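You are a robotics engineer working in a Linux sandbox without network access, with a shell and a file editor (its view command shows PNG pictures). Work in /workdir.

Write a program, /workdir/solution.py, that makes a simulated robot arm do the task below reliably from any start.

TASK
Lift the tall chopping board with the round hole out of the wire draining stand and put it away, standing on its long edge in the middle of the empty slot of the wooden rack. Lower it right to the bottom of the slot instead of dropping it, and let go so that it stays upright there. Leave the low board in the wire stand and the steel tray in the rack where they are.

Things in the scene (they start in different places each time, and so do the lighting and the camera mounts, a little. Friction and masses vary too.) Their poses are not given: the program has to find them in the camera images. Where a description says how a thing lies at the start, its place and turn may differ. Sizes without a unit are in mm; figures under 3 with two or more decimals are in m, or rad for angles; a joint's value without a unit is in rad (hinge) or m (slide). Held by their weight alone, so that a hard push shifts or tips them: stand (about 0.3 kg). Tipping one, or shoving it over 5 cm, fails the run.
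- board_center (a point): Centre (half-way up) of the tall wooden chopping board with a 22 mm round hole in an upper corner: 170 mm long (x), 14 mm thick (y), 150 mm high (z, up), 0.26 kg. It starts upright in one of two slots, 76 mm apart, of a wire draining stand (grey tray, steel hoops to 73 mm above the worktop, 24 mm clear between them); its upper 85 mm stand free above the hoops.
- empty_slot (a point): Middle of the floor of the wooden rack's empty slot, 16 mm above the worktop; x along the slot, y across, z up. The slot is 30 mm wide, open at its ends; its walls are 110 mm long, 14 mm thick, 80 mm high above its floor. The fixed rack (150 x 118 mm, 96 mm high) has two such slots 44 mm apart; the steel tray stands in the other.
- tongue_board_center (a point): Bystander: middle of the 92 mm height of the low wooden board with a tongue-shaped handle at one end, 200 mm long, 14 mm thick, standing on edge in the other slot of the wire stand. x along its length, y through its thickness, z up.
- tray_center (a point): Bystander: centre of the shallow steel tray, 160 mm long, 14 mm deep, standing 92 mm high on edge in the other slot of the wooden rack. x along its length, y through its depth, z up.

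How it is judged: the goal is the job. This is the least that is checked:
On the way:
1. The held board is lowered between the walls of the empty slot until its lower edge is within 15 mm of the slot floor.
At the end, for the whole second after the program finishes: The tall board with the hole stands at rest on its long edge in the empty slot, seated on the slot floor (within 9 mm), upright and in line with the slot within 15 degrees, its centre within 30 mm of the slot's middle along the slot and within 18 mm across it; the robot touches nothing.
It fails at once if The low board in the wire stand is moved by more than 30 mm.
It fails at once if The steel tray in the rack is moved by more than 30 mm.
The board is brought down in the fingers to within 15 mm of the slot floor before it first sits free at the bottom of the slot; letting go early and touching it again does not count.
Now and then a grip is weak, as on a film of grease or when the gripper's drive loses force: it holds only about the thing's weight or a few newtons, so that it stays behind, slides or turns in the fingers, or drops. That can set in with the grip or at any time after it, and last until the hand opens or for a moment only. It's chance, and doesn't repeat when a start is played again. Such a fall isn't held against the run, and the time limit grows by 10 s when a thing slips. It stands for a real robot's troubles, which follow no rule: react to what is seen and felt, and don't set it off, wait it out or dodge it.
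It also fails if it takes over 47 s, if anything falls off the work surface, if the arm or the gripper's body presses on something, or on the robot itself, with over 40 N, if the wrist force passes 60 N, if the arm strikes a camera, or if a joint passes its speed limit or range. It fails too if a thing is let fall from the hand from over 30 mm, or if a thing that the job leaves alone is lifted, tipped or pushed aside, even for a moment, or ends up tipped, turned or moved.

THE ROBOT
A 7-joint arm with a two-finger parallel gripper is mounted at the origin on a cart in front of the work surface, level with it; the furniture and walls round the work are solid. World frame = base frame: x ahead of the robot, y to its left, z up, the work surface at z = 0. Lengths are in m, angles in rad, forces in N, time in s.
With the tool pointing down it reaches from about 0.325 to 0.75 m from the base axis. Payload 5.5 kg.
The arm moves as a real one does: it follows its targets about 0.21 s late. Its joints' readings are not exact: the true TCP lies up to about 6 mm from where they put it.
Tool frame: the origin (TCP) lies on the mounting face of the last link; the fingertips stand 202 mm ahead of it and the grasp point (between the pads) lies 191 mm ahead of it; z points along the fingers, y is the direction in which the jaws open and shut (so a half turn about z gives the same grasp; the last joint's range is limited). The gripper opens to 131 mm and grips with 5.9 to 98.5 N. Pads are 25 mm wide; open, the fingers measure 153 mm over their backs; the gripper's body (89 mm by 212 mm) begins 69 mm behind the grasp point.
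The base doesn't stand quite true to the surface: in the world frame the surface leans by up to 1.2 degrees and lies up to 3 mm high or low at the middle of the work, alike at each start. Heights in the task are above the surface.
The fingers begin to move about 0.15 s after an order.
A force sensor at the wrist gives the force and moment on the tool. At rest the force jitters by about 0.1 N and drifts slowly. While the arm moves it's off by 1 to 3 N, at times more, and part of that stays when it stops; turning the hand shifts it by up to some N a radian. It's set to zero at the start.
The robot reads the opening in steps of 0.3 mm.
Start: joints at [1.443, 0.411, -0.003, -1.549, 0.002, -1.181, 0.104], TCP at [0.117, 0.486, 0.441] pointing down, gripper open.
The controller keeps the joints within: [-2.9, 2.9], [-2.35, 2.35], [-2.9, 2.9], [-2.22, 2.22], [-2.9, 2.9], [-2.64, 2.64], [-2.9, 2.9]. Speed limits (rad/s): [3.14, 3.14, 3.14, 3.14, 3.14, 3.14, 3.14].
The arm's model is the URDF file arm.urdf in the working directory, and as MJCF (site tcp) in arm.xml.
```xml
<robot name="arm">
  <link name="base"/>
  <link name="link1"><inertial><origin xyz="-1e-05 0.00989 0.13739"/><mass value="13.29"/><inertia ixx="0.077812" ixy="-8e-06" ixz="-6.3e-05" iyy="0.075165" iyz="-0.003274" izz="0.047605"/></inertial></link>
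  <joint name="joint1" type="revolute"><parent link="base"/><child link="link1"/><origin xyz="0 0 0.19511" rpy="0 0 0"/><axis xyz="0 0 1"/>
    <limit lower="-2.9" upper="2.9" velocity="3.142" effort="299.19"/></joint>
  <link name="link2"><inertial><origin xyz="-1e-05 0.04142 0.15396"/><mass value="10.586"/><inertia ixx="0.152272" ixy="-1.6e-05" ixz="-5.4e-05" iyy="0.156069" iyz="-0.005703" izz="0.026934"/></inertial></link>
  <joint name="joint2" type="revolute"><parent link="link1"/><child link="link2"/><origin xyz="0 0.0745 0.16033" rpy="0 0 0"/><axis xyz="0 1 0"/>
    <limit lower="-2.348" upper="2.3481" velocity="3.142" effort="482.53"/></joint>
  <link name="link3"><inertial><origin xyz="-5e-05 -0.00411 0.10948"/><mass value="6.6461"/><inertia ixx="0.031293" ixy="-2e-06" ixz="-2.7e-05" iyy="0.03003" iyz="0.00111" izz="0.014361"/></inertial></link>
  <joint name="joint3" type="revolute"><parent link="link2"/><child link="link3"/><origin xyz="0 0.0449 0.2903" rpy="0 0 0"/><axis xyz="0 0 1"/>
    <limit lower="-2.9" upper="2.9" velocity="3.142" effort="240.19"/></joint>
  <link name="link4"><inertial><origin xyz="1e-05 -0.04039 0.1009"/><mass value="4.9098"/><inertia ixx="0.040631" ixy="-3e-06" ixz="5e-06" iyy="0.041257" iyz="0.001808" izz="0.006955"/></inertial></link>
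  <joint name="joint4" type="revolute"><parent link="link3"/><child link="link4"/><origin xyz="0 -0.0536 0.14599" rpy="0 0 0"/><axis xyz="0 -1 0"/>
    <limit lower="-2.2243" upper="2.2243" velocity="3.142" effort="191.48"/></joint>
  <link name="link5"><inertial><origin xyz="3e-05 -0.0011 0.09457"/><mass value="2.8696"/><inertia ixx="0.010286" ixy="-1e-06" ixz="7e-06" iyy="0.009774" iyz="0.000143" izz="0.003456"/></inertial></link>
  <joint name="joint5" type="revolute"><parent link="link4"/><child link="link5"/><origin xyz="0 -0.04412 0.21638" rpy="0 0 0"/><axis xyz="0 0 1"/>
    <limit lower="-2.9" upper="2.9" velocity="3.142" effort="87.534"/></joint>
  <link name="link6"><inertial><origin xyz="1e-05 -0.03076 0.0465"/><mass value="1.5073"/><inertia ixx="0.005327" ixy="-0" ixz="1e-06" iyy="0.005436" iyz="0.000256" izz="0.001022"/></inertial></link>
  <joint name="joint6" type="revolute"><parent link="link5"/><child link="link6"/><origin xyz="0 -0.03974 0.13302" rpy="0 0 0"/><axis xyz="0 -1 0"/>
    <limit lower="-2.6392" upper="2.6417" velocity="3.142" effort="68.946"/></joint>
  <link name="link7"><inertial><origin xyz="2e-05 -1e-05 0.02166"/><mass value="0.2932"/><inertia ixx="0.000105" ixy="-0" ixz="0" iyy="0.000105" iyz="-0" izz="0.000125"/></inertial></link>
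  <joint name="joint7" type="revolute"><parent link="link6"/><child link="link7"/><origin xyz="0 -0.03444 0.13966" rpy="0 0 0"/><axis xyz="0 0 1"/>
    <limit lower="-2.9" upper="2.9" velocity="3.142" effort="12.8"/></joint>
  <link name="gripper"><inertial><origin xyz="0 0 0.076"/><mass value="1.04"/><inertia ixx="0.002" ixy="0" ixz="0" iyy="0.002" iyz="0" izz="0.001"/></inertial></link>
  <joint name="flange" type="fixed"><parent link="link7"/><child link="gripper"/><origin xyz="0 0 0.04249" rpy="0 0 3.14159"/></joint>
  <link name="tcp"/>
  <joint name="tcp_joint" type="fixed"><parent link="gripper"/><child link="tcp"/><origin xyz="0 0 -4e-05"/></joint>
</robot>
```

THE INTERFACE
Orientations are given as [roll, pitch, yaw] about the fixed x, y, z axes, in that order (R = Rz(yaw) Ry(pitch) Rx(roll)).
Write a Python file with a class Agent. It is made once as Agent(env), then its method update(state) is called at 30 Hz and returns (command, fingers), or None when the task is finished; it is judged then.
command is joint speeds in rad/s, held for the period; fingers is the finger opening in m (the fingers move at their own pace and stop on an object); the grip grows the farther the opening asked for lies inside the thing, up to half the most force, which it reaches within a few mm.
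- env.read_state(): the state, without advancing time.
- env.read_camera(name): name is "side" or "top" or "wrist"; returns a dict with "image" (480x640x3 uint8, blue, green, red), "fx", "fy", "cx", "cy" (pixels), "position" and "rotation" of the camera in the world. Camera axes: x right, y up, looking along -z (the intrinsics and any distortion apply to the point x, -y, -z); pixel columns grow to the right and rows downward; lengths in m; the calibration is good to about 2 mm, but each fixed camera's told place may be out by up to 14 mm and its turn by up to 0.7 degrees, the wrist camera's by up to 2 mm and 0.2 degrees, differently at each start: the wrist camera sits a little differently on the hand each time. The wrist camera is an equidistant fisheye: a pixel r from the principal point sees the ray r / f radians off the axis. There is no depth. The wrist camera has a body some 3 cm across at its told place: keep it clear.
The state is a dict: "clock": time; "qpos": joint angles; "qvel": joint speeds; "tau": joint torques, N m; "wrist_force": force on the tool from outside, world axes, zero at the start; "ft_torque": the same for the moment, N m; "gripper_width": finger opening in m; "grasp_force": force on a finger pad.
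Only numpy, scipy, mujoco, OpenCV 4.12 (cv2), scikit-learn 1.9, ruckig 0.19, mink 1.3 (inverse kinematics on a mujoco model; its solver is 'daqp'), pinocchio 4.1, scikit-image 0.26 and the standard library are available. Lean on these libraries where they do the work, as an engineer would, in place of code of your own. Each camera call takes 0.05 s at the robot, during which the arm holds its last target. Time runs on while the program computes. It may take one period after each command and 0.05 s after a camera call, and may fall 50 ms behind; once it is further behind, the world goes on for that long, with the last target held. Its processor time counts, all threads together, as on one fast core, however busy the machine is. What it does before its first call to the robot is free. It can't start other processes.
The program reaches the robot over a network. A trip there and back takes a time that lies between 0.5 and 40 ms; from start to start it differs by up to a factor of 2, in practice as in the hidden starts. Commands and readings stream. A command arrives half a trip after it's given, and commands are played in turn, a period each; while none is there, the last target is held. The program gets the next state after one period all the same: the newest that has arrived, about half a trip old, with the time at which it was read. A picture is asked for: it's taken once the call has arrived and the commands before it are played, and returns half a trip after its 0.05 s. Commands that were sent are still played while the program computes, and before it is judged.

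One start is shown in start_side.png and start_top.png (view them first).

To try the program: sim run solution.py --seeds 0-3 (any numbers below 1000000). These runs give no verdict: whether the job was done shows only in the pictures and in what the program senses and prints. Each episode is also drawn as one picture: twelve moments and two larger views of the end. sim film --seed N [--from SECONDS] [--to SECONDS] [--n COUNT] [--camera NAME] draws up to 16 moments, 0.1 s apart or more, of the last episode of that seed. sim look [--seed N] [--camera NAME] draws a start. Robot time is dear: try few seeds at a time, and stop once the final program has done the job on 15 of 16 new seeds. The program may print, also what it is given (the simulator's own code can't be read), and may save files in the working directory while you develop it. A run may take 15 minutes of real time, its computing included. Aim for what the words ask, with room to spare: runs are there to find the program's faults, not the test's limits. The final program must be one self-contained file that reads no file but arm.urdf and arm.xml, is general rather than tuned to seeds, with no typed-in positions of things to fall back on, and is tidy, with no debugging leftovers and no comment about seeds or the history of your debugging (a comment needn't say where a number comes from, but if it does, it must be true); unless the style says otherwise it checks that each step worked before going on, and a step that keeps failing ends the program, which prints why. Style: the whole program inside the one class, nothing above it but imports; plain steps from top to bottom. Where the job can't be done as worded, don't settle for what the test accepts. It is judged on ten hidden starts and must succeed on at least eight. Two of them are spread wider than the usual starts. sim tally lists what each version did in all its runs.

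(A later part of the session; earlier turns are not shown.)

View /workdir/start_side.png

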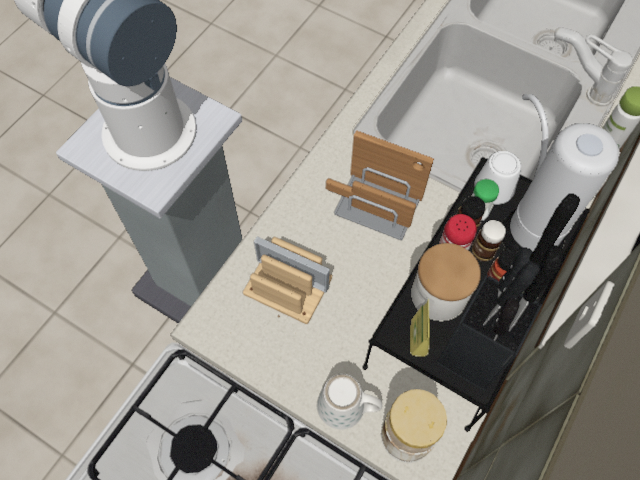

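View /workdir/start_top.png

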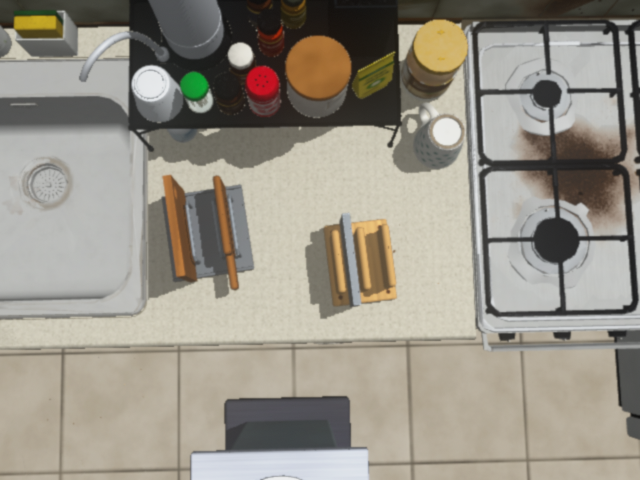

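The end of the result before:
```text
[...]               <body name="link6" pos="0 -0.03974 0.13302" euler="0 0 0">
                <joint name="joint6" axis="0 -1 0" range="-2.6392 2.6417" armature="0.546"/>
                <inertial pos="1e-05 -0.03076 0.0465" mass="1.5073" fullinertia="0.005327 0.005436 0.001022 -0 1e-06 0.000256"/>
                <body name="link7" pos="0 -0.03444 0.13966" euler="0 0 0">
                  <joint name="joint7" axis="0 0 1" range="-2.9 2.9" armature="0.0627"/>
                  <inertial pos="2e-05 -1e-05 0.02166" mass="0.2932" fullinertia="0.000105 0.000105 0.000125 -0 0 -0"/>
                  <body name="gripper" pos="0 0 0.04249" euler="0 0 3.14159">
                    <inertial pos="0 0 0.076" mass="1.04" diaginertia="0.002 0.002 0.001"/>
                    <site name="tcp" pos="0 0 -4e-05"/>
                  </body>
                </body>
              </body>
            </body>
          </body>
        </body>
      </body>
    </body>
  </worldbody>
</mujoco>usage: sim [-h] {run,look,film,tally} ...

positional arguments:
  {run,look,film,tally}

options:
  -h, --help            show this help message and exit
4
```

```bash
cd /workdir; for c in run look film tally; do sim $c --help; done; for s in 1 2 3 4 5 6; do sim look --seed $s --camera top; done; ls pics
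```

```text
usage: sim run [-h] [--seeds SEEDS] [--film] program

positional arguments:
  program

options:
  -h, --help     show this help message and exit
  --seeds SEEDS
  --film
usage: sim look [-h] [--seed SEED] [--camera CAMERA]

options:
  -h, --help       show this help message and exit
  --seed SEED
  --camera CAMERA
usage: sim film [-h] [--seed SEED] [--from START] [--to STOP] [--n N]
                [--camera CAMERA]

options:
  -h, --help       show this help message and exit
  --seed SEED
  --from START
  --to STOP
  --n N
  --camera CAMERA
usage: sim tally [-h] [program]

positional arguments:
  program

options:
  -h, --help  show this help message and exit
picture: /workdir/pics/look_1.png
picture: /workdir/pics/look_2.png
picture: /workdir/pics/look_3.png
picture: /workdir/pics/look_4.png
picture: /workdir/pics/look_5.png
picture: /workdir/pics/look_6.png
look_1.png
look_2.png
look_3.png
look_4.png
look_5.png
look_6.png
```

```bash
cd /workdir; for s in 7 8 9 10 11 12; do sim look --seed $s --camera top; done; python -c "
import cv2,numpy as np
im=[cv2.imread(f'pics/look_{i}.png') for i in range(1,13)]
print(im[0].shape)
im=[i[80:380,80:520] for i in im]
cv2.imwrite('m.png',np.vstack([np.hstack(im[i:i+4]) for i in (0,4,8)]))"
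```

View /workdir/m.png

```text
picture: /workdir/pics/look_7.png
picture: /workdir/pics/look_8.png
picture: /workdir/pics/look_9.png
picture: /workdir/pics/look_10.png
picture: /workdir/pics/look_11.png
picture: /workdir/pics/look_12.png
(480, 640, 3)
```

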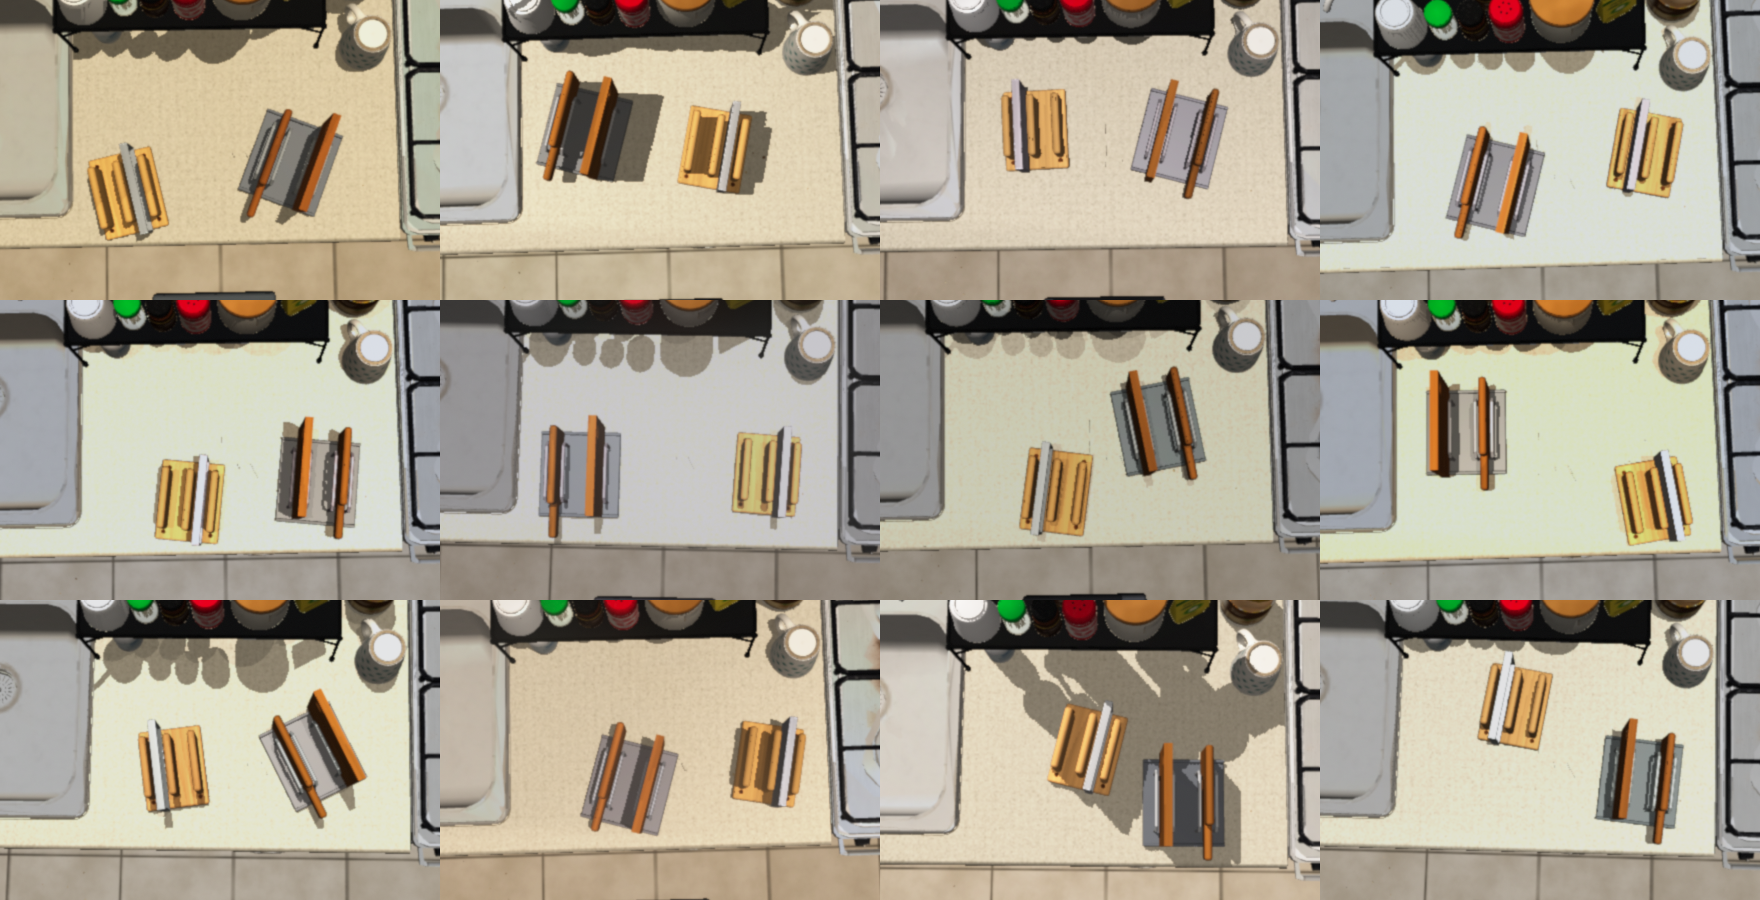

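```bash
cd /workdir; mkdir -p data; cat > probe.py <<'E'
import numpy as np, pickle, cv2
class Agent:
    def __init__(s, env):
        s.env=env
    def update(s, st):
        print(st)
        d={}
        for n in ('top','side','wrist'):
            c=s.env.read_camera(n); d[n]=c
            print(n,{k:v for k,v in c.items() if k!='image'})
        d['st']=st
        pickle.dump(d,open('data/probe.pkl','wb'))
        cv2.imwrite('w.png',d['wrist']['image'])
        return None
E
sim run probe.py --seeds 1; python -c "
import mujoco,numpy as np,pickle
np.set_printoptions(precision=4,suppress=True)
d=pickle.load(open('data/probe.pkl','rb'))
m=mujoco.MjModel.from_xml_path('arm.xml');D=mujoco.MjData(m);D.qpos[:]=d['st']['qpos'];mujoco.mj_forward(m,D)
p=D.site_xpos[0];R=D.site_xmat[0].reshape(3,3);print(p,R)
c=d['wrist'];print(R.T@(np.array(c['position'])-p));print(R.T@np.array(c['rotation']))
"
```

View /workdir/w.png

```text
seed 1: ran (1.56 s)
  peaks (forces smoothed over 0.04 s; joint_speed as a share of its limit): {'wrist_N': 0.64, 'joint_speed': 0.0}
  printed:
    {'clock': 0.0, 'qpos': array([ 1.4426109 ,  0.41817181, -0.00215589, -1.55604796,  0.00276363,
           -1.18111951,  0.10388558]), 'qvel': array([-3.14477977e-03,  1.24578915e-03, -5.90325152e-04, -7.92387929e-05,
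           -4.89705755e-04,  1.49595768e-03,  8.34467538e-04]), 'tau': array([ 8.67086799e-02, -5.61437096e+01, -4.47612924e+00,  2.20521835e+01,
           -1.81838191e+00,  2.76528477e-02,  9.39675289e-03]), 'wrist_force': array([0., 0., 0.]), 'ft_torque': array([ 0.00268134, -0.00613479,  0.00181504]), 'grasp_force': 0.0, 'gripper_width': 0.13098}
    top {'fx': 750.0643963884464, 'fy': 750.0643963884464, 'cx': 316.6443611604748, 'cy': 234.38573370398396, 'position': array([ 0.3754508 , -0.0241461 ,  1.38623196]), 'rotation': array([ 0.08695743, -0.01578736, -1.58984004])}
    side {'fx': 662.5063875569753, 'fy': 662.5063875569753, 'cx': 321.77960975468034, 'cy': 238.81503817843162, 'position': array([ 0.80156415, -0.5698182 ,  1.28098004]), 'rotation': array([0.44148599, 0.00990512, 0.52014038])}
    wrist {'fx': 371.64829954431775, 'fy': 371.64829954431775, 'cx': 312.66500583034605, 'cy': 235.500140145864, 'position': array([0.10930677, 0.55547982, 0.41271859]), 'rotation': array([-0.24087784, -0.00059657, -0.23471311])}
1 run
[0.1159 0.4848 0.4348] [[ 0.2329  0.9725 -0.0035]
 [ 0.9724 -0.233  -0.0134]
 [-0.0138 -0.0002 -0.9999]]
[ 0.0675 -0.0228  0.0212]
[-0.0534 -0.2341  0.2355]
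```

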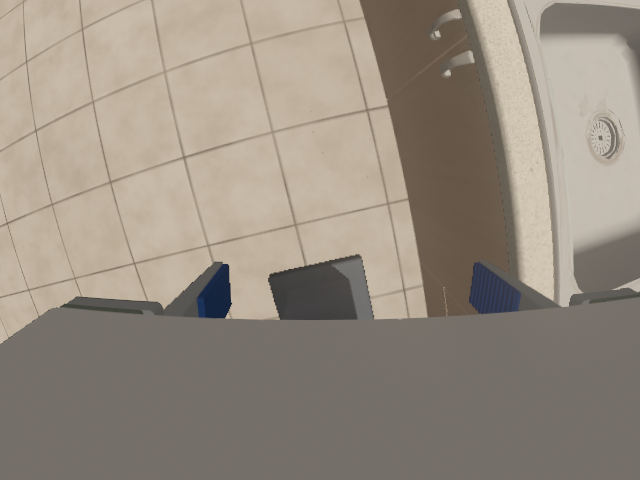

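```bash
cd /workdir; python -c "
import cv2,numpy as np
im=[cv2.imread(f'pics/look_{i}.png') for i in range(1,13)]
out=[];o2=[]
for i in im:
    h=cv2.cvtColor(i,cv2.COLOR_BGR2HSV)[80:380,80:520]
    out.append(cv2.applyColorMap(h[...,1],cv2.COLORMAP_TURBO))
    f=i[80:380,80:520].astype(float)+1
    w=np.median(f[100:240,100:400].reshape(-1,3),axis=0); f/=w
    print(w)
    o2.append(np.clip(np.dstack([0*f[...,0],np.log(f[...,2]/f[...,0])*200,np.log(f[...,2]/f[...,1])*400]),0,255).astype('u1'))
cv2.imwrite('m.png',np.vstack([np.hstack(out[i:i+4]) for i in (0,4,8)]))
cv2.imwrite('m2.png',np.vstack([np.hstack(o2[i:i+4]) for i in (0,4,8)]))"
```

View /workdir/m.png

View /workdir/m2.png

```text
[162. 201. 220.]
[182. 212. 227.]
[186. 208. 221.]
[209. 222. 218.]
[205. 223. 219.]
[196. 200. 201.]
[176. 201. 203.]
[194. 224. 217.]
[203. 229. 229.]
[170. 200. 218.]
[110. 127. 158.]
[199. 223. 227.]
```

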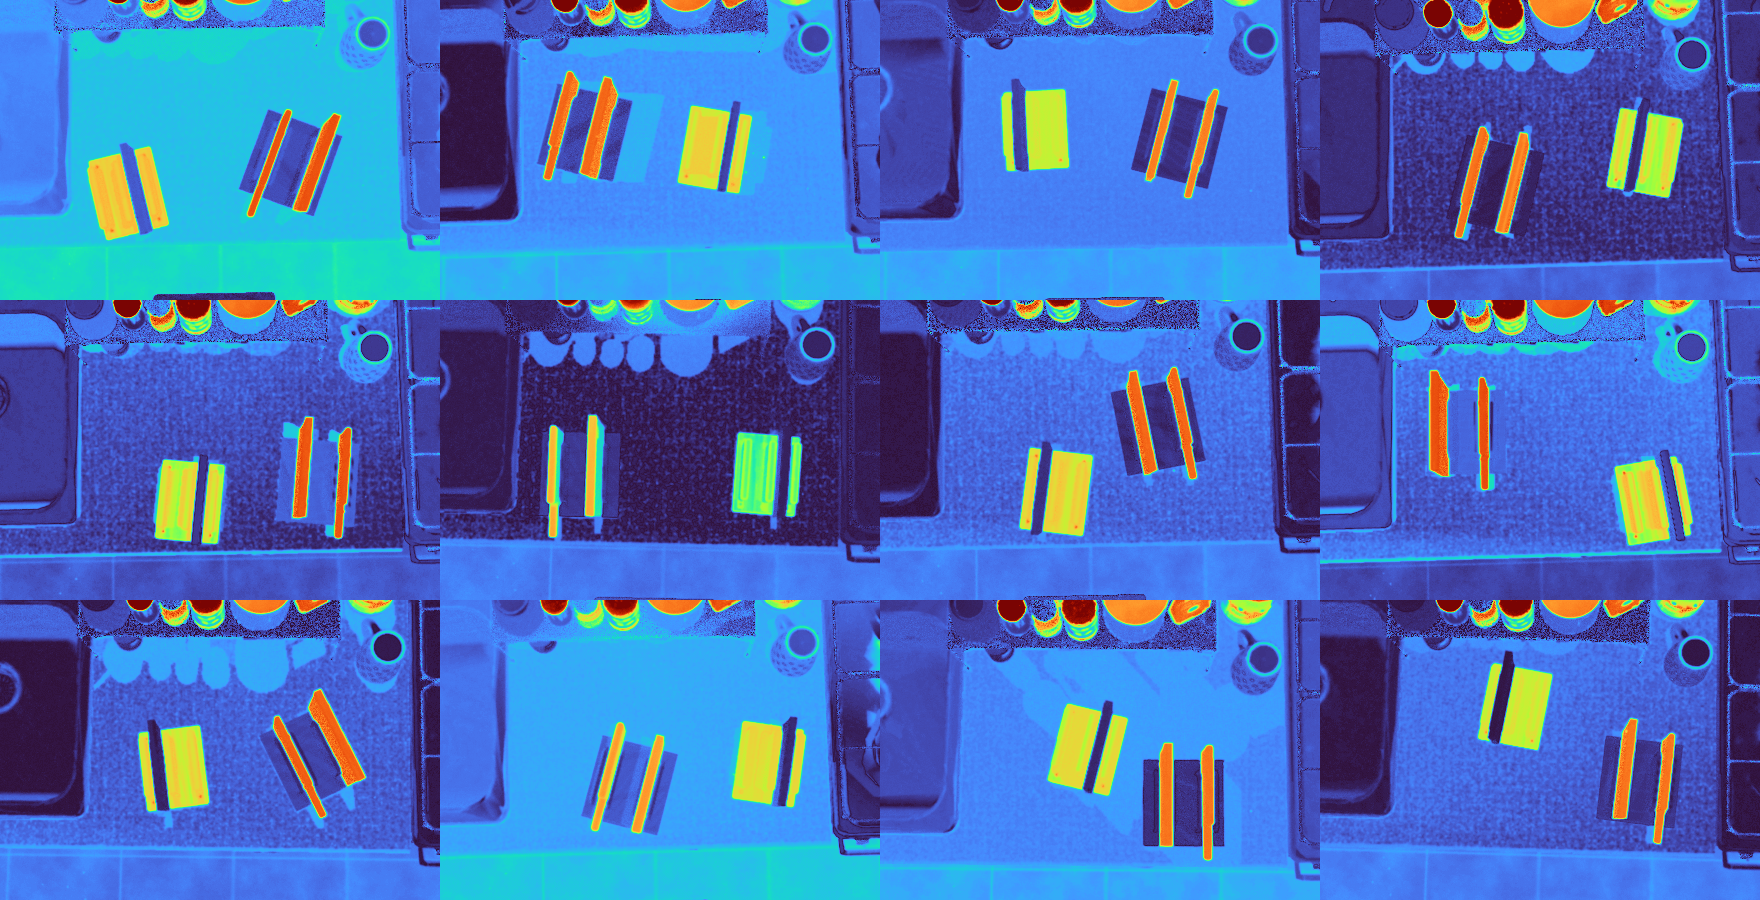

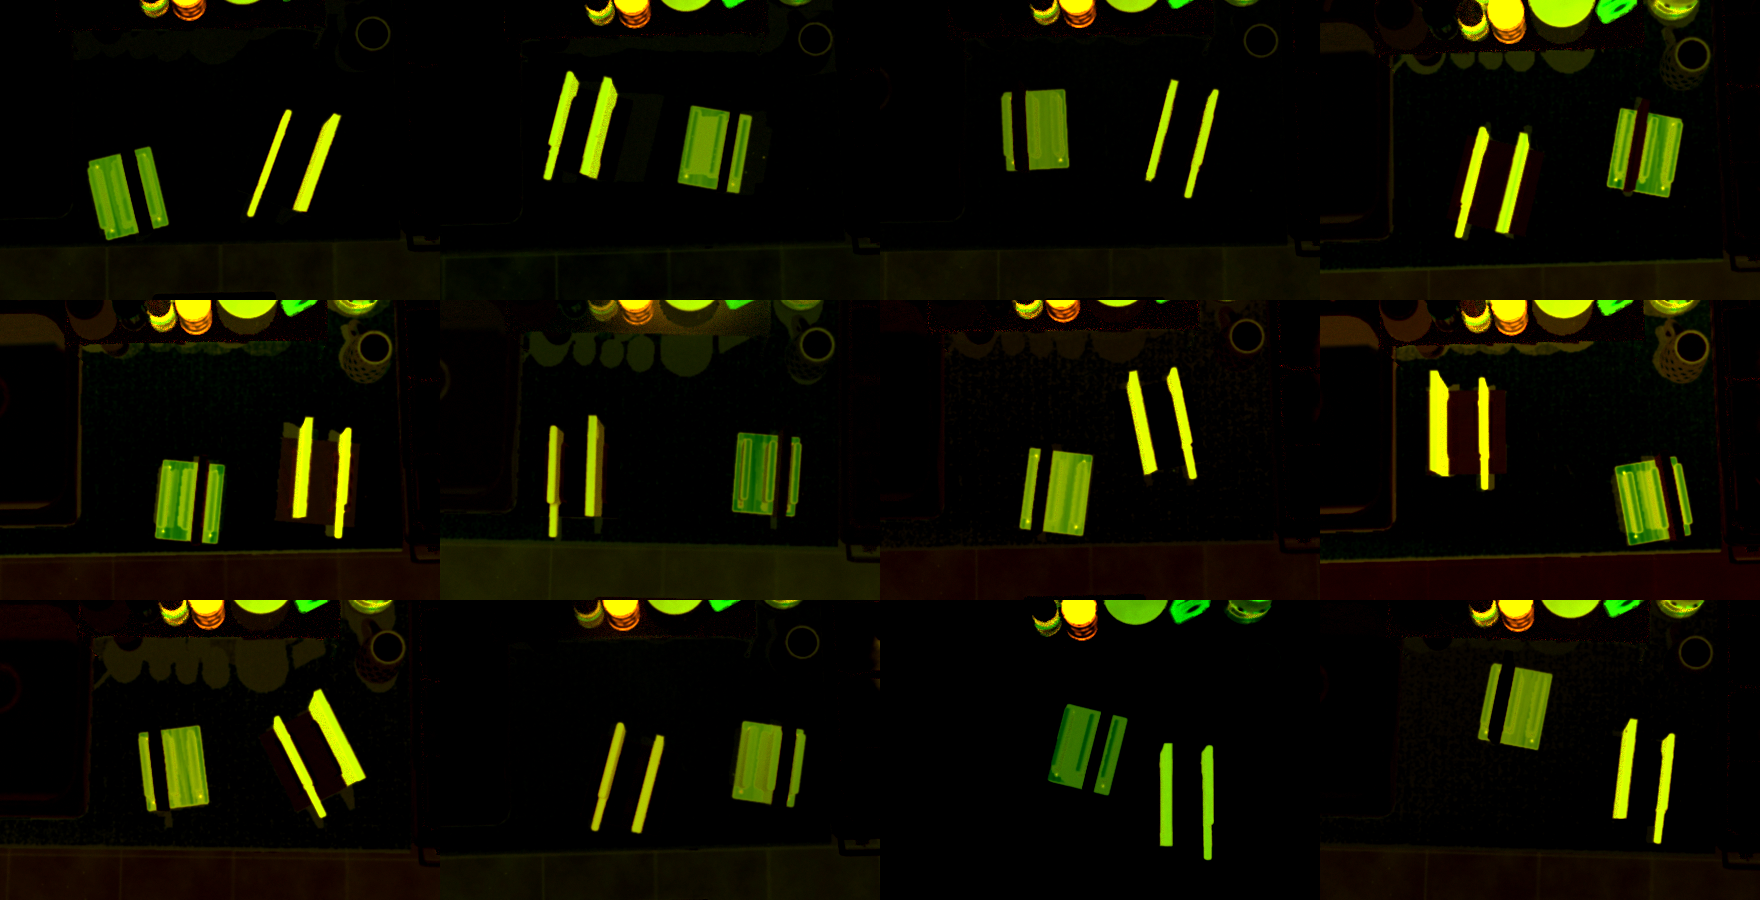

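```bash
cd /workdir; cat > probe.py <<'E'
import numpy as np, pickle, cv2, mujoco, mink, time
from ruckig import Ruckig, InputParameter, OutputParameter, Result
from scipy.spatial.transform import Rotation as Rot
class Agent:
    DT=1/30
    def __init__(s, env):
        s.env=env
        s.m=mujoco.MjModel.from_xml_path('arm.xml'); s.d=mujoco.MjData(s.m)
        s.cfg=mink.Configuration(s.m)
        s.task=mink.FrameTask('tcp','site',1.0,1.0)
        s.post=mink.PostureTask(s.m,cost=[0,0,.03,0,0,0,0]); s.post.set_target(np.zeros(7))
        s.g=s.run(); s.fingers=.131; s.log=[]; s.pics=[]
    def update(s, st):
        s.st=st
        v=next(s.g,None)
        s.log.append((dict(st),s.cfg.q.copy()))
        return None if v is None else (v,s.fingers)
    def fk(s,q):
        s.d.qpos[:]=q; mujoco.mj_kinematics(s.m,s.d); return s.d.site_xpos[0].copy(), s.d.site_xmat[0].reshape(3,3).copy()
    def move(s,p,yaw):
        inp=InputParameter(4);out=OutputParameter(4);o=Ruckig(4,s.DT)
        inp.current_position=s.c; inp.target_position=[np.hypot(*p[:2]),np.arctan2(p[1],p[0]),p[2],yaw]
        inp.max_velocity=[.3,.9,.3,1.2]; inp.max_acceleration=[.8,1.8,.8,3]; inp.max_jerk=[4,9,4,15]
        while True:
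            r=o.update(inp,out); out.pass_to_input(inp); s.c=c=list(out.new_position)
            R=Rot.from_euler('xyz',[np.pi,0,c[3]]).as_matrix()
            s.task.set_target(mink.SE3.from_rotation_and_translation(mink.SO3.from_matrix(R),np.array([c[0]*np.cos(c[1]),c[0]*np.sin(c[1]),c[2]])))
            q0=s.cfg.q.copy()
            for _ in range(2): s.cfg.integrate_inplace(mink.solve_ik(s.cfg,[s.task,s.post],s.DT,'daqp',1e-6),s.DT)
            yield (s.cfg.q-q0)/s.DT
            if r!=Result.Working: break
        for _ in range(18): yield np.zeros(7)
    def snap(s,n,tag):
        c=s.env.read_camera(n); c['tag']=tag; c['name']=n; c['q']=s.env.read_state()['qpos']; c['qc']=s.cfg.q.copy(); s.pics.append(c); return c
    def run(s):
        s.cfg.update(s.st['qpos']); p,R=s.fk(s.st['qpos'])
        s.c=[np.hypot(*p[:2]),np.arctan2(p[1],p[0]),p[2],np.arctan2(R[1,0],R[0,0])]
        s.snap('side','side'); c=s.snap('top','top')
        Rc=Rot.from_euler('xyz',c['rotation']).as_matrix()
        f=c['image'].astype(float)+4
        f/=np.median(f[180:320,180:480].reshape(-1,3),axis=0)
        rb=np.log(f[...,2]/f[...,0]); rg=np.log(f[...,2]/f[...,1])
        n,lab,stt,cen=cv2.connectedComponentsWithStats((rb>.4).astype('u1'))
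        B=[];K=[]
        for i in range(1,n):
            if stt[i,4]<200: continue
            v,u=np.nonzero(lab==i)
            d=np.c_[(u-c['cx'])/c['fx'],-(v-c['cy'])/c['fy'],-np.ones(len(u))]@Rc.T
            P=c['position']+d*((.07-c['position'][2])/d[:,2])[:,None]
            m=P.mean(0)
            if m[0]>.66 or abs(m[1])>.4 or m[0]<.3: continue
            print(m.round(3),stt[i,4],np.median(rb[v,u]),np.median(rg[v,u]))
            w,V=np.linalg.eigh(np.cov(P[:,:2].T))
            (B if np.sqrt(w[1]*12)>.16 else K).append((P[:,:2],np.arctan(V[1,1]/V[0,1]),w[1]/w[0]))
        for tag,L in (('rack',K),('stand',B)):
            ce=np.vstack([l[0] for l in L]).mean(0); yaw=max(L,key=lambda l:l[2])[1]
            ex=np.array([np.cos(yaw),np.sin(yaw)]); ey=np.array([-ex[1],ex[0]])
            for dy in (-.09,-.023,.045):
                yield from s.move([*(ce+dy*ey-.02*ex),.44],yaw)
                s.snap('wrist',tag)
        pickle.dump((s.pics,s.log),open(f'data/p_{time.time():.0f}.pkl','wb'))
E
sim run probe.py --seeds 1-4; ls data
```

```text
seed 1: ran (12.67 s)
  peaks (forces smoothed over 0.04 s; joint_speed as a share of its limit): {'wrist_N': 1.2, 'joint_speed': 0.29}
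  printed:
    [ 0.475 -0.104  0.07 ] 896 1.2439029259635155 0.5363772288890921
    [ 0.472 -0.187  0.07 ] 1423 1.2212002378849325 0.5227497634900905
    [0.435 0.104 0.07 ] 1310 0.7028598176164553 0.21375917643217865
    [0.419 0.173 0.07 ] 2856 0.6973025325515892 0.21504247042176478
seed 2: ran (12.2 s)
  peaks (forces smoothed over 0.04 s; joint_speed as a share of its limit): {'wrist_N': 1.4, 'joint_speed': 0.29}
  printed:
    [0.587 0.16  0.07 ] 1267 1.1260112628562242 0.44178306160348424
    [0.572 0.091 0.07 ] 1721 1.0682481556471508 0.4364639001258842
    [ 0.532 -0.099  0.07 ] 3052 0.6919520089105653 0.2326633116548055
    [ 0.519 -0.164  0.07 ] 963 0.6810229383783749 0.24543104048480696
seed 3: ran (12.27 s)
  peaks (forces smoothed over 0.04 s; joint_speed as a share of its limit): {'wrist_N': 1.54, 'joint_speed': 0.29}
  printed:
    [ 0.554 -0.141  0.07 ] 899 1.1431231232181673 0.4510377053870174
    [0.557 0.067 0.07 ] 3098 0.6122999213804502 0.21584581555663307
    [ 0.531 -0.213  0.07 ] 1010 1.113781915138063 0.4597904964966121
    [0.556 0.138 0.07 ] 692 0.6131431478810959 0.21938346440489895
seed 4: ran (12.61 s)
  peaks (forces smoothed over 0.04 s; joint_speed as a share of its limit): {'wrist_N': 1.65, 'joint_speed': 0.29}
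  printed:
    [ 0.534 -0.173  0.07 ] 1364 0.7511517259249922 0.2699760941174305
    [ 0.52 -0.24  0.07] 2797 0.7167100558851663 0.22978169674694374
    [0.49  0.091 0.07 ] 1218 1.327910815957769 0.5371315741231747
    [0.479 0.019 0.07 ] 1307 1.2421782949579654 0.48794132993240286
seed 1 drawn, picture: /workdir/pics/film_5_1.png
seed 2 drawn, picture: /workdir/pics/film_5_2.png
seed 3 drawn, picture: /workdir/pics/film_5_3.png
seed 4 drawn, picture: /workdir/pics/film_5_4.png
4 run
p_1799216104.pkl
p_1799216105.pkl
p_1799216107.pkl
probe.pkl
```

```bash
cd /workdir; cat > v.py <<'E'
import pickle,glob,cv2,numpy as np,mujoco
from scipy.spatial.transform import Rotation as Rot
np.set_printoptions(precision=4,suppress=True,linewidth=150)
m=mujoco.MjModel.from_xml_path('arm.xml');D=mujoco.MjData(m)
def fk(q):
    D.qpos[:]=q;mujoco.mj_kinematics(m,D);return D.site_xpos[0].copy(),D.site_xmat[0].reshape(3,3).copy()
for k,f in enumerate(sorted(glob.glob('data/p_*.pkl'))):
    pics,log=pickle.load(open(f,'rb'))
    W=[c for c in pics if c['name']=='wrist']
    for c in W:
        p,R=fk(c['q']);pc,Rc=fk(c['qc'])
        print(p,(p-pc)*1000,R.T@(c['position']-p),Rot.from_matrix(R.T@Rot.from_euler('xyz',c['rotation']).as_matrix()).as_euler('xyz'))
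    im=[c['image'][:340] for c in W]
    cv2.imwrite(f'v{k}.png',np.vstack([np.hstack(im[:3]),np.hstack(im[3:])]))
import matplotlib; matplotlib.use('Agg'); import matplotlib.pyplot as plt
t=[s['clock'] for s,q in log]
fig,a=plt.subplots(3,figsize=(12,10))
a[0].plot(t,[fk(s['qpos'])[0]-fk(q)[0] for s,q in log]);a[0].set_ylim(-.005,.005);a[1].plot(t,[s['wrist_force'] for s,q in log]);a[2].plot(t,[s['ft_torque'] for s,q in log]);plt.savefig('l.png')
E
python v.py
```

View /workdir/v0.png

View /workdir/v2.png

```text
[ 0.4919 -0.1991  0.446 ] [ 1.211  -0.6928  6.0178] [ 0.0675 -0.023   0.0213] [2.9143 0.0008 1.5702]
[ 0.5057 -0.1341  0.446 ] [ 1.1894 -1.2436  5.9865] [ 0.0675 -0.0229  0.0214] [2.9142 0.0008 1.5703]
[ 0.5198 -0.0674  0.4466] [ 1.2561 -1.0821  6.5783] [ 0.0675 -0.0229  0.021 ] [2.915  0.0007 1.5703]
[0.5379 0.0372 0.4461] [ 1.4064 -0.7461  6.1065] [ 0.0675 -0.0229  0.0214] [2.9142 0.0007 1.5703]
[0.5547 0.1023 0.4463] [ 1.3924 -0.5225  6.3358] [ 0.0675 -0.0229  0.0214] [2.9142 0.0007 1.5702]
[0.5716 0.1683 0.4466] [ 1.3086 -0.348   6.5726] [ 0.0675 -0.0229  0.0213] [2.9142 0.0007 1.5703]
[ 0.5433 -0.0113  0.4462] [ 1.3709 -0.2018  6.172 ] [ 0.0675 -0.023   0.0214] [2.9142 0.0008 1.5702]
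[0.5398 0.0551 0.4453] [ 1.5249 -0.7276  5.306 ] [ 0.0675 -0.0229  0.0214] [2.9143 0.0007 1.5703]
[0.5362 0.1231 0.4463] [ 1.5374 -0.5925  6.2602] [ 0.0675 -0.0229  0.0214] [2.9142 0.0007 1.5703]
[ 0.5    -0.2615  0.4463] [ 1.1043 -0.7468  6.3341] [ 0.0675 -0.023   0.0214] [2.9141 0.0011 1.5699]
[ 0.5176 -0.1973  0.4462] [ 1.0283 -1.193   6.1796] [ 0.0675 -0.0229  0.0214] [2.9141 0.0007 1.5704]
[ 0.5357 -0.1315  0.4462] [ 1.1308 -1.0563  6.1519] [ 0.0675 -0.0229  0.0214] [2.9143 0.0007 1.5703]
[ 0.4864 -0.3023  0.4465] [ 0.7085 -1.0724  6.4623] [ 0.0675 -0.0231  0.0214] [2.9142 0.0008 1.57  ]
[ 0.5012 -0.2373  0.4463] [ 0.8828 -1.4295  6.2556] [ 0.0675 -0.0229  0.0214] [2.9141 0.0007 1.5703]
[ 0.5163 -0.1708  0.4461] [ 1.0545 -1.2225  6.0951] [ 0.0675 -0.0229  0.0214] [2.9142 0.0007 1.5703]
[ 0.4431 -0.0289  0.4453] [ 1.5757 -1.0813  5.2662] [ 0.0676 -0.0229  0.0214] [2.9142 0.0007 1.5703]
[0.4605 0.0366 0.4454] [ 1.6665 -0.3252  5.4446] [ 0.0675 -0.0229  0.0214] [2.9142 0.0008 1.5703]
[0.478  0.1026 0.4457] [ 1.613  -0.0845  5.6681] [ 0.0675 -0.0229  0.0214] [2.9142 0.0007 1.5703]
Traceback (most recent call last):
  File "/workdir/v.py", line 15, in <module>
    import matplotlib; matplotlib.use('Agg'); import matplotlib.pyplot as plt
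    ^^^^^^^^^^^^^^^^^
ModuleNotFoundError: No module named 'matplotlib'
```

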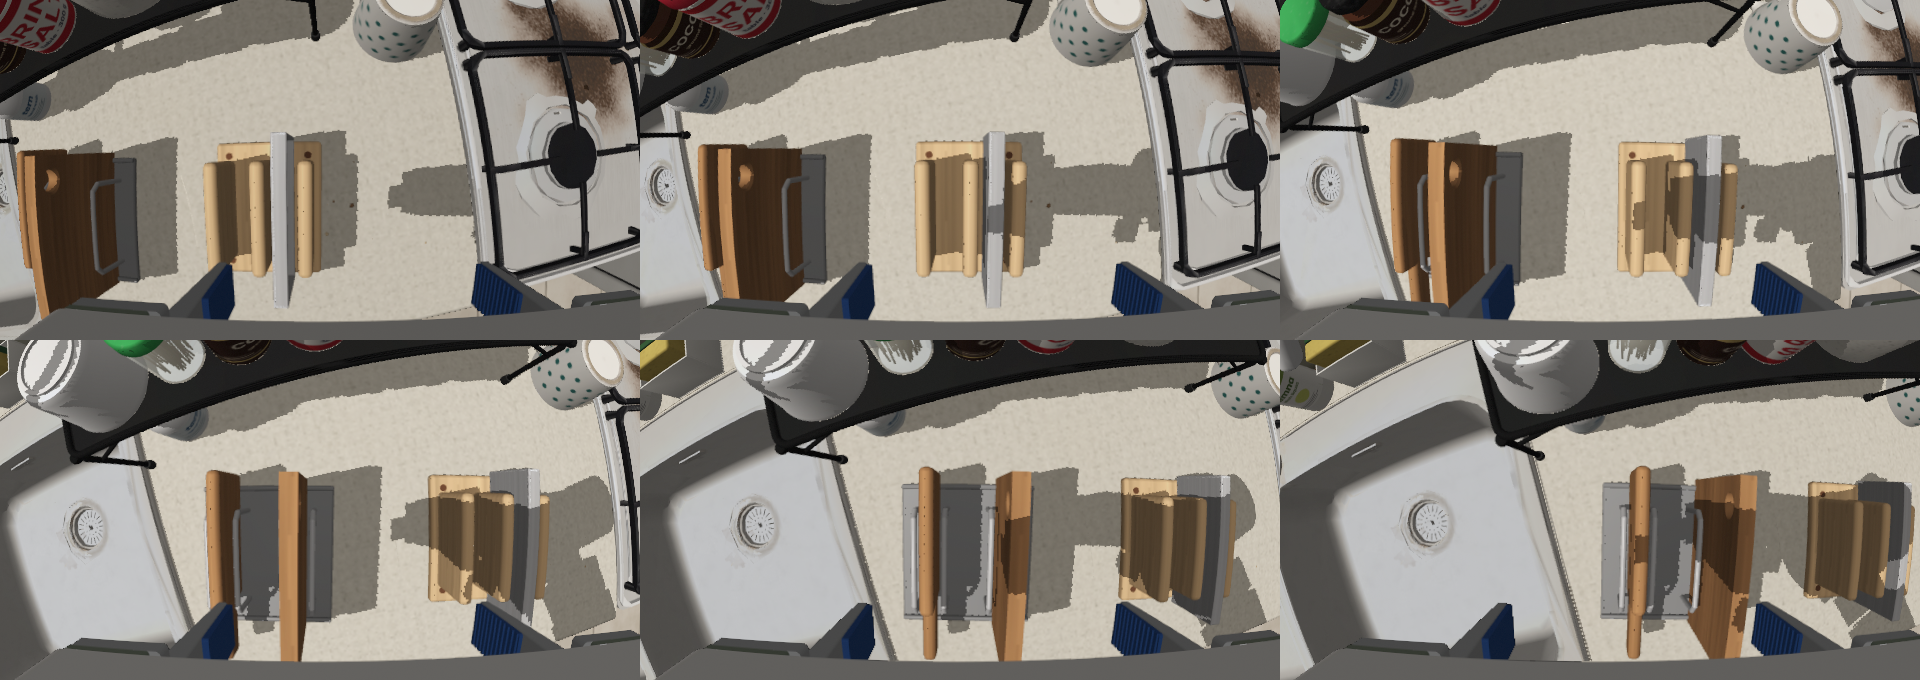

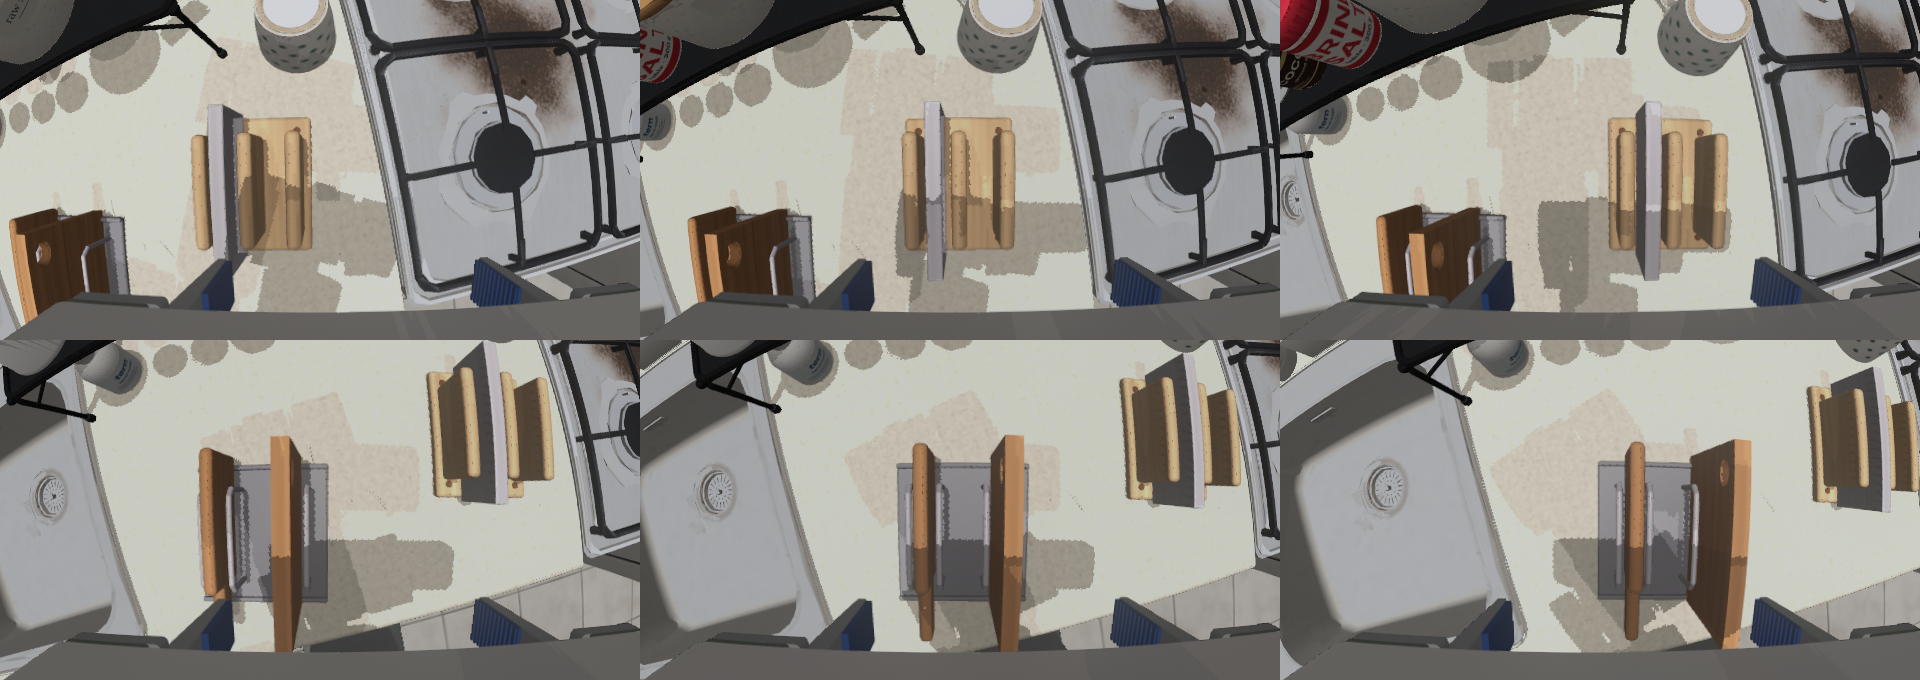

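```bash
cd /workdir; cat > v2.py <<'E'
import pickle,glob,cv2,numpy as np,mujoco
np.set_printoptions(precision=4,suppress=True,linewidth=190)
pics,log=pickle.load(open(sorted(glob.glob('data/p_*.pkl'))[2],'rb'))
for i,(s,q) in enumerate(log):
    if i<8 or i%8==0: print(round(s['clock'],3),(s['qpos']-q)*1000,s['wrist_force'].round(2),s['ft_torque'].round(3))
W=[c for c in pics if c['name']=='wrist']
cv2.imwrite('z.png',np.hstack([cv2.resize(W[1]['image'][80:330,230:430],None,fx=4,fy=4,interpolation=cv2.INTER_CUBIC),cv2.resize(W[4]['image'][80:330,230:430],None,fx=4,fy=4,interpolation=cv2.INTER_CUBIC)]))
E
python v2.py
```

View /workdir/z.png

```text
0.0 [  0.942    5.9953  -2.1468   9.2769   2.7688 -17.0043  -2.1861] [0. 0. 0.] [ 0.007 -0.005  0.008]
0.192 [  1.2607   5.4976  -2.3145   8.7442   2.6965 -16.6397  -2.3755] [ 0.46 -0.11  0.48] [ 0.001 -0.028  0.003]
0.225 [  2.4078   4.4075  -2.3845   7.1878   2.6349 -15.9298  -2.9707] [0.62 0.01 0.8 ] [ 0.008 -0.046  0.005]
0.258 [  4.6502   2.9495  -2.3292   4.596    2.6581 -14.8653  -4.162 ] [ 0.41 -0.03  0.59] [ 0.009 -0.037 -0.   ]
0.292 [  8.2658   1.1908  -2.2321   1.4722   2.7196 -13.6683  -6.256 ] [ 0.29 -0.24  0.39] [-0.017 -0.017  0.005]
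0.325 [ 13.5037  -0.7067  -2.2882  -1.839    2.7422 -11.2474  -9.4126] [ 0.12 -0.44  0.23] [-0.066 -0.018  0.007]
0.358 [ 20.6233  -2.7907  -2.2942  -4.9473   2.706   -7.1809 -13.8684] [ 0.45 -0.13 -0.  ] [-0.005 -0.039  0.   ]
0.392 [ 29.7751  -5.427   -2.2378  -7.9868   2.7447  -3.0899 -19.4185] [ 0.13  0.41 -0.22] [ 0.042 -0.04   0.001]
0.425 [ 40.9242  -8.4413  -2.1732 -11.1543   2.7441   0.0246 -24.5677] [0.34 0.54 0.22] [ 0.01  -0.018  0.007]
0.692 [157.2321 -25.422   -1.8268 -21.3058  -0.0964  12.0704  -9.2464] [-0.74  1.07  0.83] [0.054 0.061 0.013]
0.958 [240.8425 -28.4952  -1.8282 -22.4917  -0.1406  14.76    59.5087] [ 0.12  1.07 -1.09] [0.044 0.047 0.004]
1.225 [252.88   -28.1487  -2.0775 -22.8944  -0.3204  15.2575  72.7679] [0.96 0.83 0.24] [ 0.028 -0.026 -0.002]
1.492 [253.6125 -28.0817  -2.0403 -23.4063  -0.36    15.5941  74.0259] [ 1.61  1.04 -2.1 ] [ 0.022 -0.038  0.002]
1.758 [253.5435 -28.0691  -2.0088 -23.8956  -0.2999  15.9339  74.0881] [ 1.87 -0.11 -0.6 ] [ 0.013 -0.038 -0.011]
2.025 [253.5194 -27.9814  -1.9348 -24.4174  -0.3454  16.3447  74.0783] [0.48 1.   0.94] [ 0.015 -0.046 -0.009]
2.292 [253.0444 -27.9899  -1.9165 -24.9683  -0.3206  16.7037  73.6502] [1.08 1.64 0.4 ] [ 0.    -0.042 -0.007]
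2.558 [203.811  -27.9736  -2.0288 -25.5925  -0.3683  17.1271  25.6562] [ 1.13 -0.4  -0.02] [-0.039 -0.047 -0.002]
2.825 [ 81.9677 -27.6435  -2.4446 -25.6983  -0.4849  16.937  -27.2828] [ 0.34 -0.22  1.03] [-0.099  0.043  0.004]
3.092 [  9.0832 -13.1615  -2.1268  -1.5412  -1.2032   5.3802  -5.3295] [0.16 0.04 0.04] [-0.053  0.027 -0.018]
3.358 [ 2.8033 -7.8547 -1.8553  5.7612 -1.0516  1.0212 -0.4761] [1.06 1.1  0.69] [ 0.021 -0.013 -0.002]
3.717 [ 0.0027 -6.4829 -1.8327  7.5214 -1.0521 -0.1575 -0.4385] [1.26 1.09 0.52] [ 0.02  -0.022 -0.008]
3.983 [-46.9367  11.2058  -1.0377  37.4509  -1.0743 -12.3995 -44.1011] [1.08 1.04 0.47] [ 0.026 -0.024 -0.003]
4.25 [-67.5818  17.2246  -1.1246  42.3208  -1.923  -15.0179 -64.5955] [ 0.55  0.11 -0.57] [-0.03  -0.008 -0.008]
4.517 [-10.3672  -1.1899  -0.7771  16.9796  -1.7688  -4.4727 -13.4117] [0.74 1.71 0.2 ] [ 0.085 -0.015 -0.008]
4.783 [-1.9503 -6.0261 -1.0546  7.9944 -1.9198 -0.4453 -1.1546] [0.66 0.72 0.64] [ 0.013 -0.014 -0.012]
5.05 [-0.8501 -6.4911 -1.0933  7.1701 -1.9391 -0.033  -0.1218] [0.88 0.91 0.3 ] [ 0.013 -0.008 -0.006]
5.417 [-36.418    1.5522  -1.2225  20.3455  -1.9855  -5.18   -35.5927] [0.74 0.86 0.41] [-0.014 -0.012 -0.014]
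5.683 [-74.4289   3.4868  -1.3247  23.8852  -1.976   -6.6766 -73.0815] [0.93 0.49 0.82] [-0.029 -0.003 -0.005]
5.95 [-16.7405  -1.8887  -0.763   15.4972  -1.7948  -3.323  -20.207 ] [ 0.5   1.1  -0.03] [ 0.067 -0.022  0.005]
6.217 [-2.2191 -6.318  -1.1443  7.8099 -1.915  -0.3078 -1.8968] [1.06 0.75 0.31] [ 0.005 -0.012 -0.002]
6.483 [-0.9162 -6.6194 -1.1807  7.032  -1.7823 -0.0032 -0.0645] [0.65 0.29 0.44] [-0.026 -0.008 -0.001]
6.842 [-30.0914  20.1033  -1.2214  50.2781  -1.2286 -16.6355 -38.5476] [1.11 0.37 0.58] [-0.028 -0.019  0.   ]
7.108 [-126.7484   87.2447   -1.5173  150.9931   -1.3734  -51.0047 -136.1207] [ 0.93 -0.19 -0.38] [-0.098 -0.048 -0.012]
7.375 [-110.8754   77.0026   -1.2955  131.6233   -1.1182  -39.6835 -124.3278] [0.48 0.51 0.02] [ 0.047 -0.019 -0.003]
7.642 [-19.3741   6.7739  -1.4942  32.5264  -1.0347  -8.55   -30.5426] [-0.22  2.49  0.81] [ 0.098  0.074 -0.   ]
7.908 [-2.8899 -4.9723 -1.7928  9.7248 -1.2247 -0.7093 -2.9814] [1.13 1.34 0.16] [ 0.011 -0.018 -0.004]
8.175 [-1.1101 -6.2442 -1.8047  7.3323 -1.2351  0.0055 -0.1579] [0.99 1.14 0.14] [ 0.015 -0.02  -0.015]
8.533 [-25.958  -17.5519  -1.8347  -8.2888  -1.3176   4.3986 -25.5478] [1.04 1.12 0.16] [ 0.004 -0.023 -0.009]
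8.8 [-82.8925 -28.5512  -2.0153 -18.5303  -1.3729   9.8026 -81.142 ] [1.48 0.34 0.88] [-0.051 -0.026 -0.009]
9.067 [-31.2434 -19.1702  -0.3574 -10.2985  -1.1785   5.8674 -33.729 ] [0.74 1.5  0.69] [ 0.054 -0.014  0.002]
9.333 [-3.161  -7.9898 -0.5228  4.6705 -1.2098  0.9048 -3.7076] [0.72 0.8  0.55] [ 0.004 -0.007 -0.006]
9.6 [-1.1122 -7.065  -0.5625  6.5965 -1.2131  0.1312 -0.1989] [0.54 0.54 0.6 ] [-0.02  -0.006 -0.005]
9.967 [-11.075  -15.9786  -0.5953  -6.3837  -1.2221   4.1301 -10.7947] [0.86 0.28 0.61] [-0.021  0.001  0.002]
10.233 [-72.654  -33.0623  -0.9384 -31.3788  -1.3266  12.1746 -70.6503] [0.68 0.88 0.43] [-0.074  0.005 -0.005]
10.5 [-41.0499 -27.8045  -0.3429 -24.9955  -1.1929  10.6561 -42.6242] [0.06 0.82 0.1 ] [ 0.022 -0.013 -0.008]
10.767 [-4.0639 -8.9938 -0.3122  2.4475 -1.1795  1.6495 -5.3999] [0.42 0.77 0.02] [ 0.028 -0.013 -0.006]
11.033 [-1.2534 -7.2347 -0.4291  6.3665 -1.198   0.1284 -0.3616] [0.58 0.98 0.55] [-0.002 -0.003 -0.018]
```

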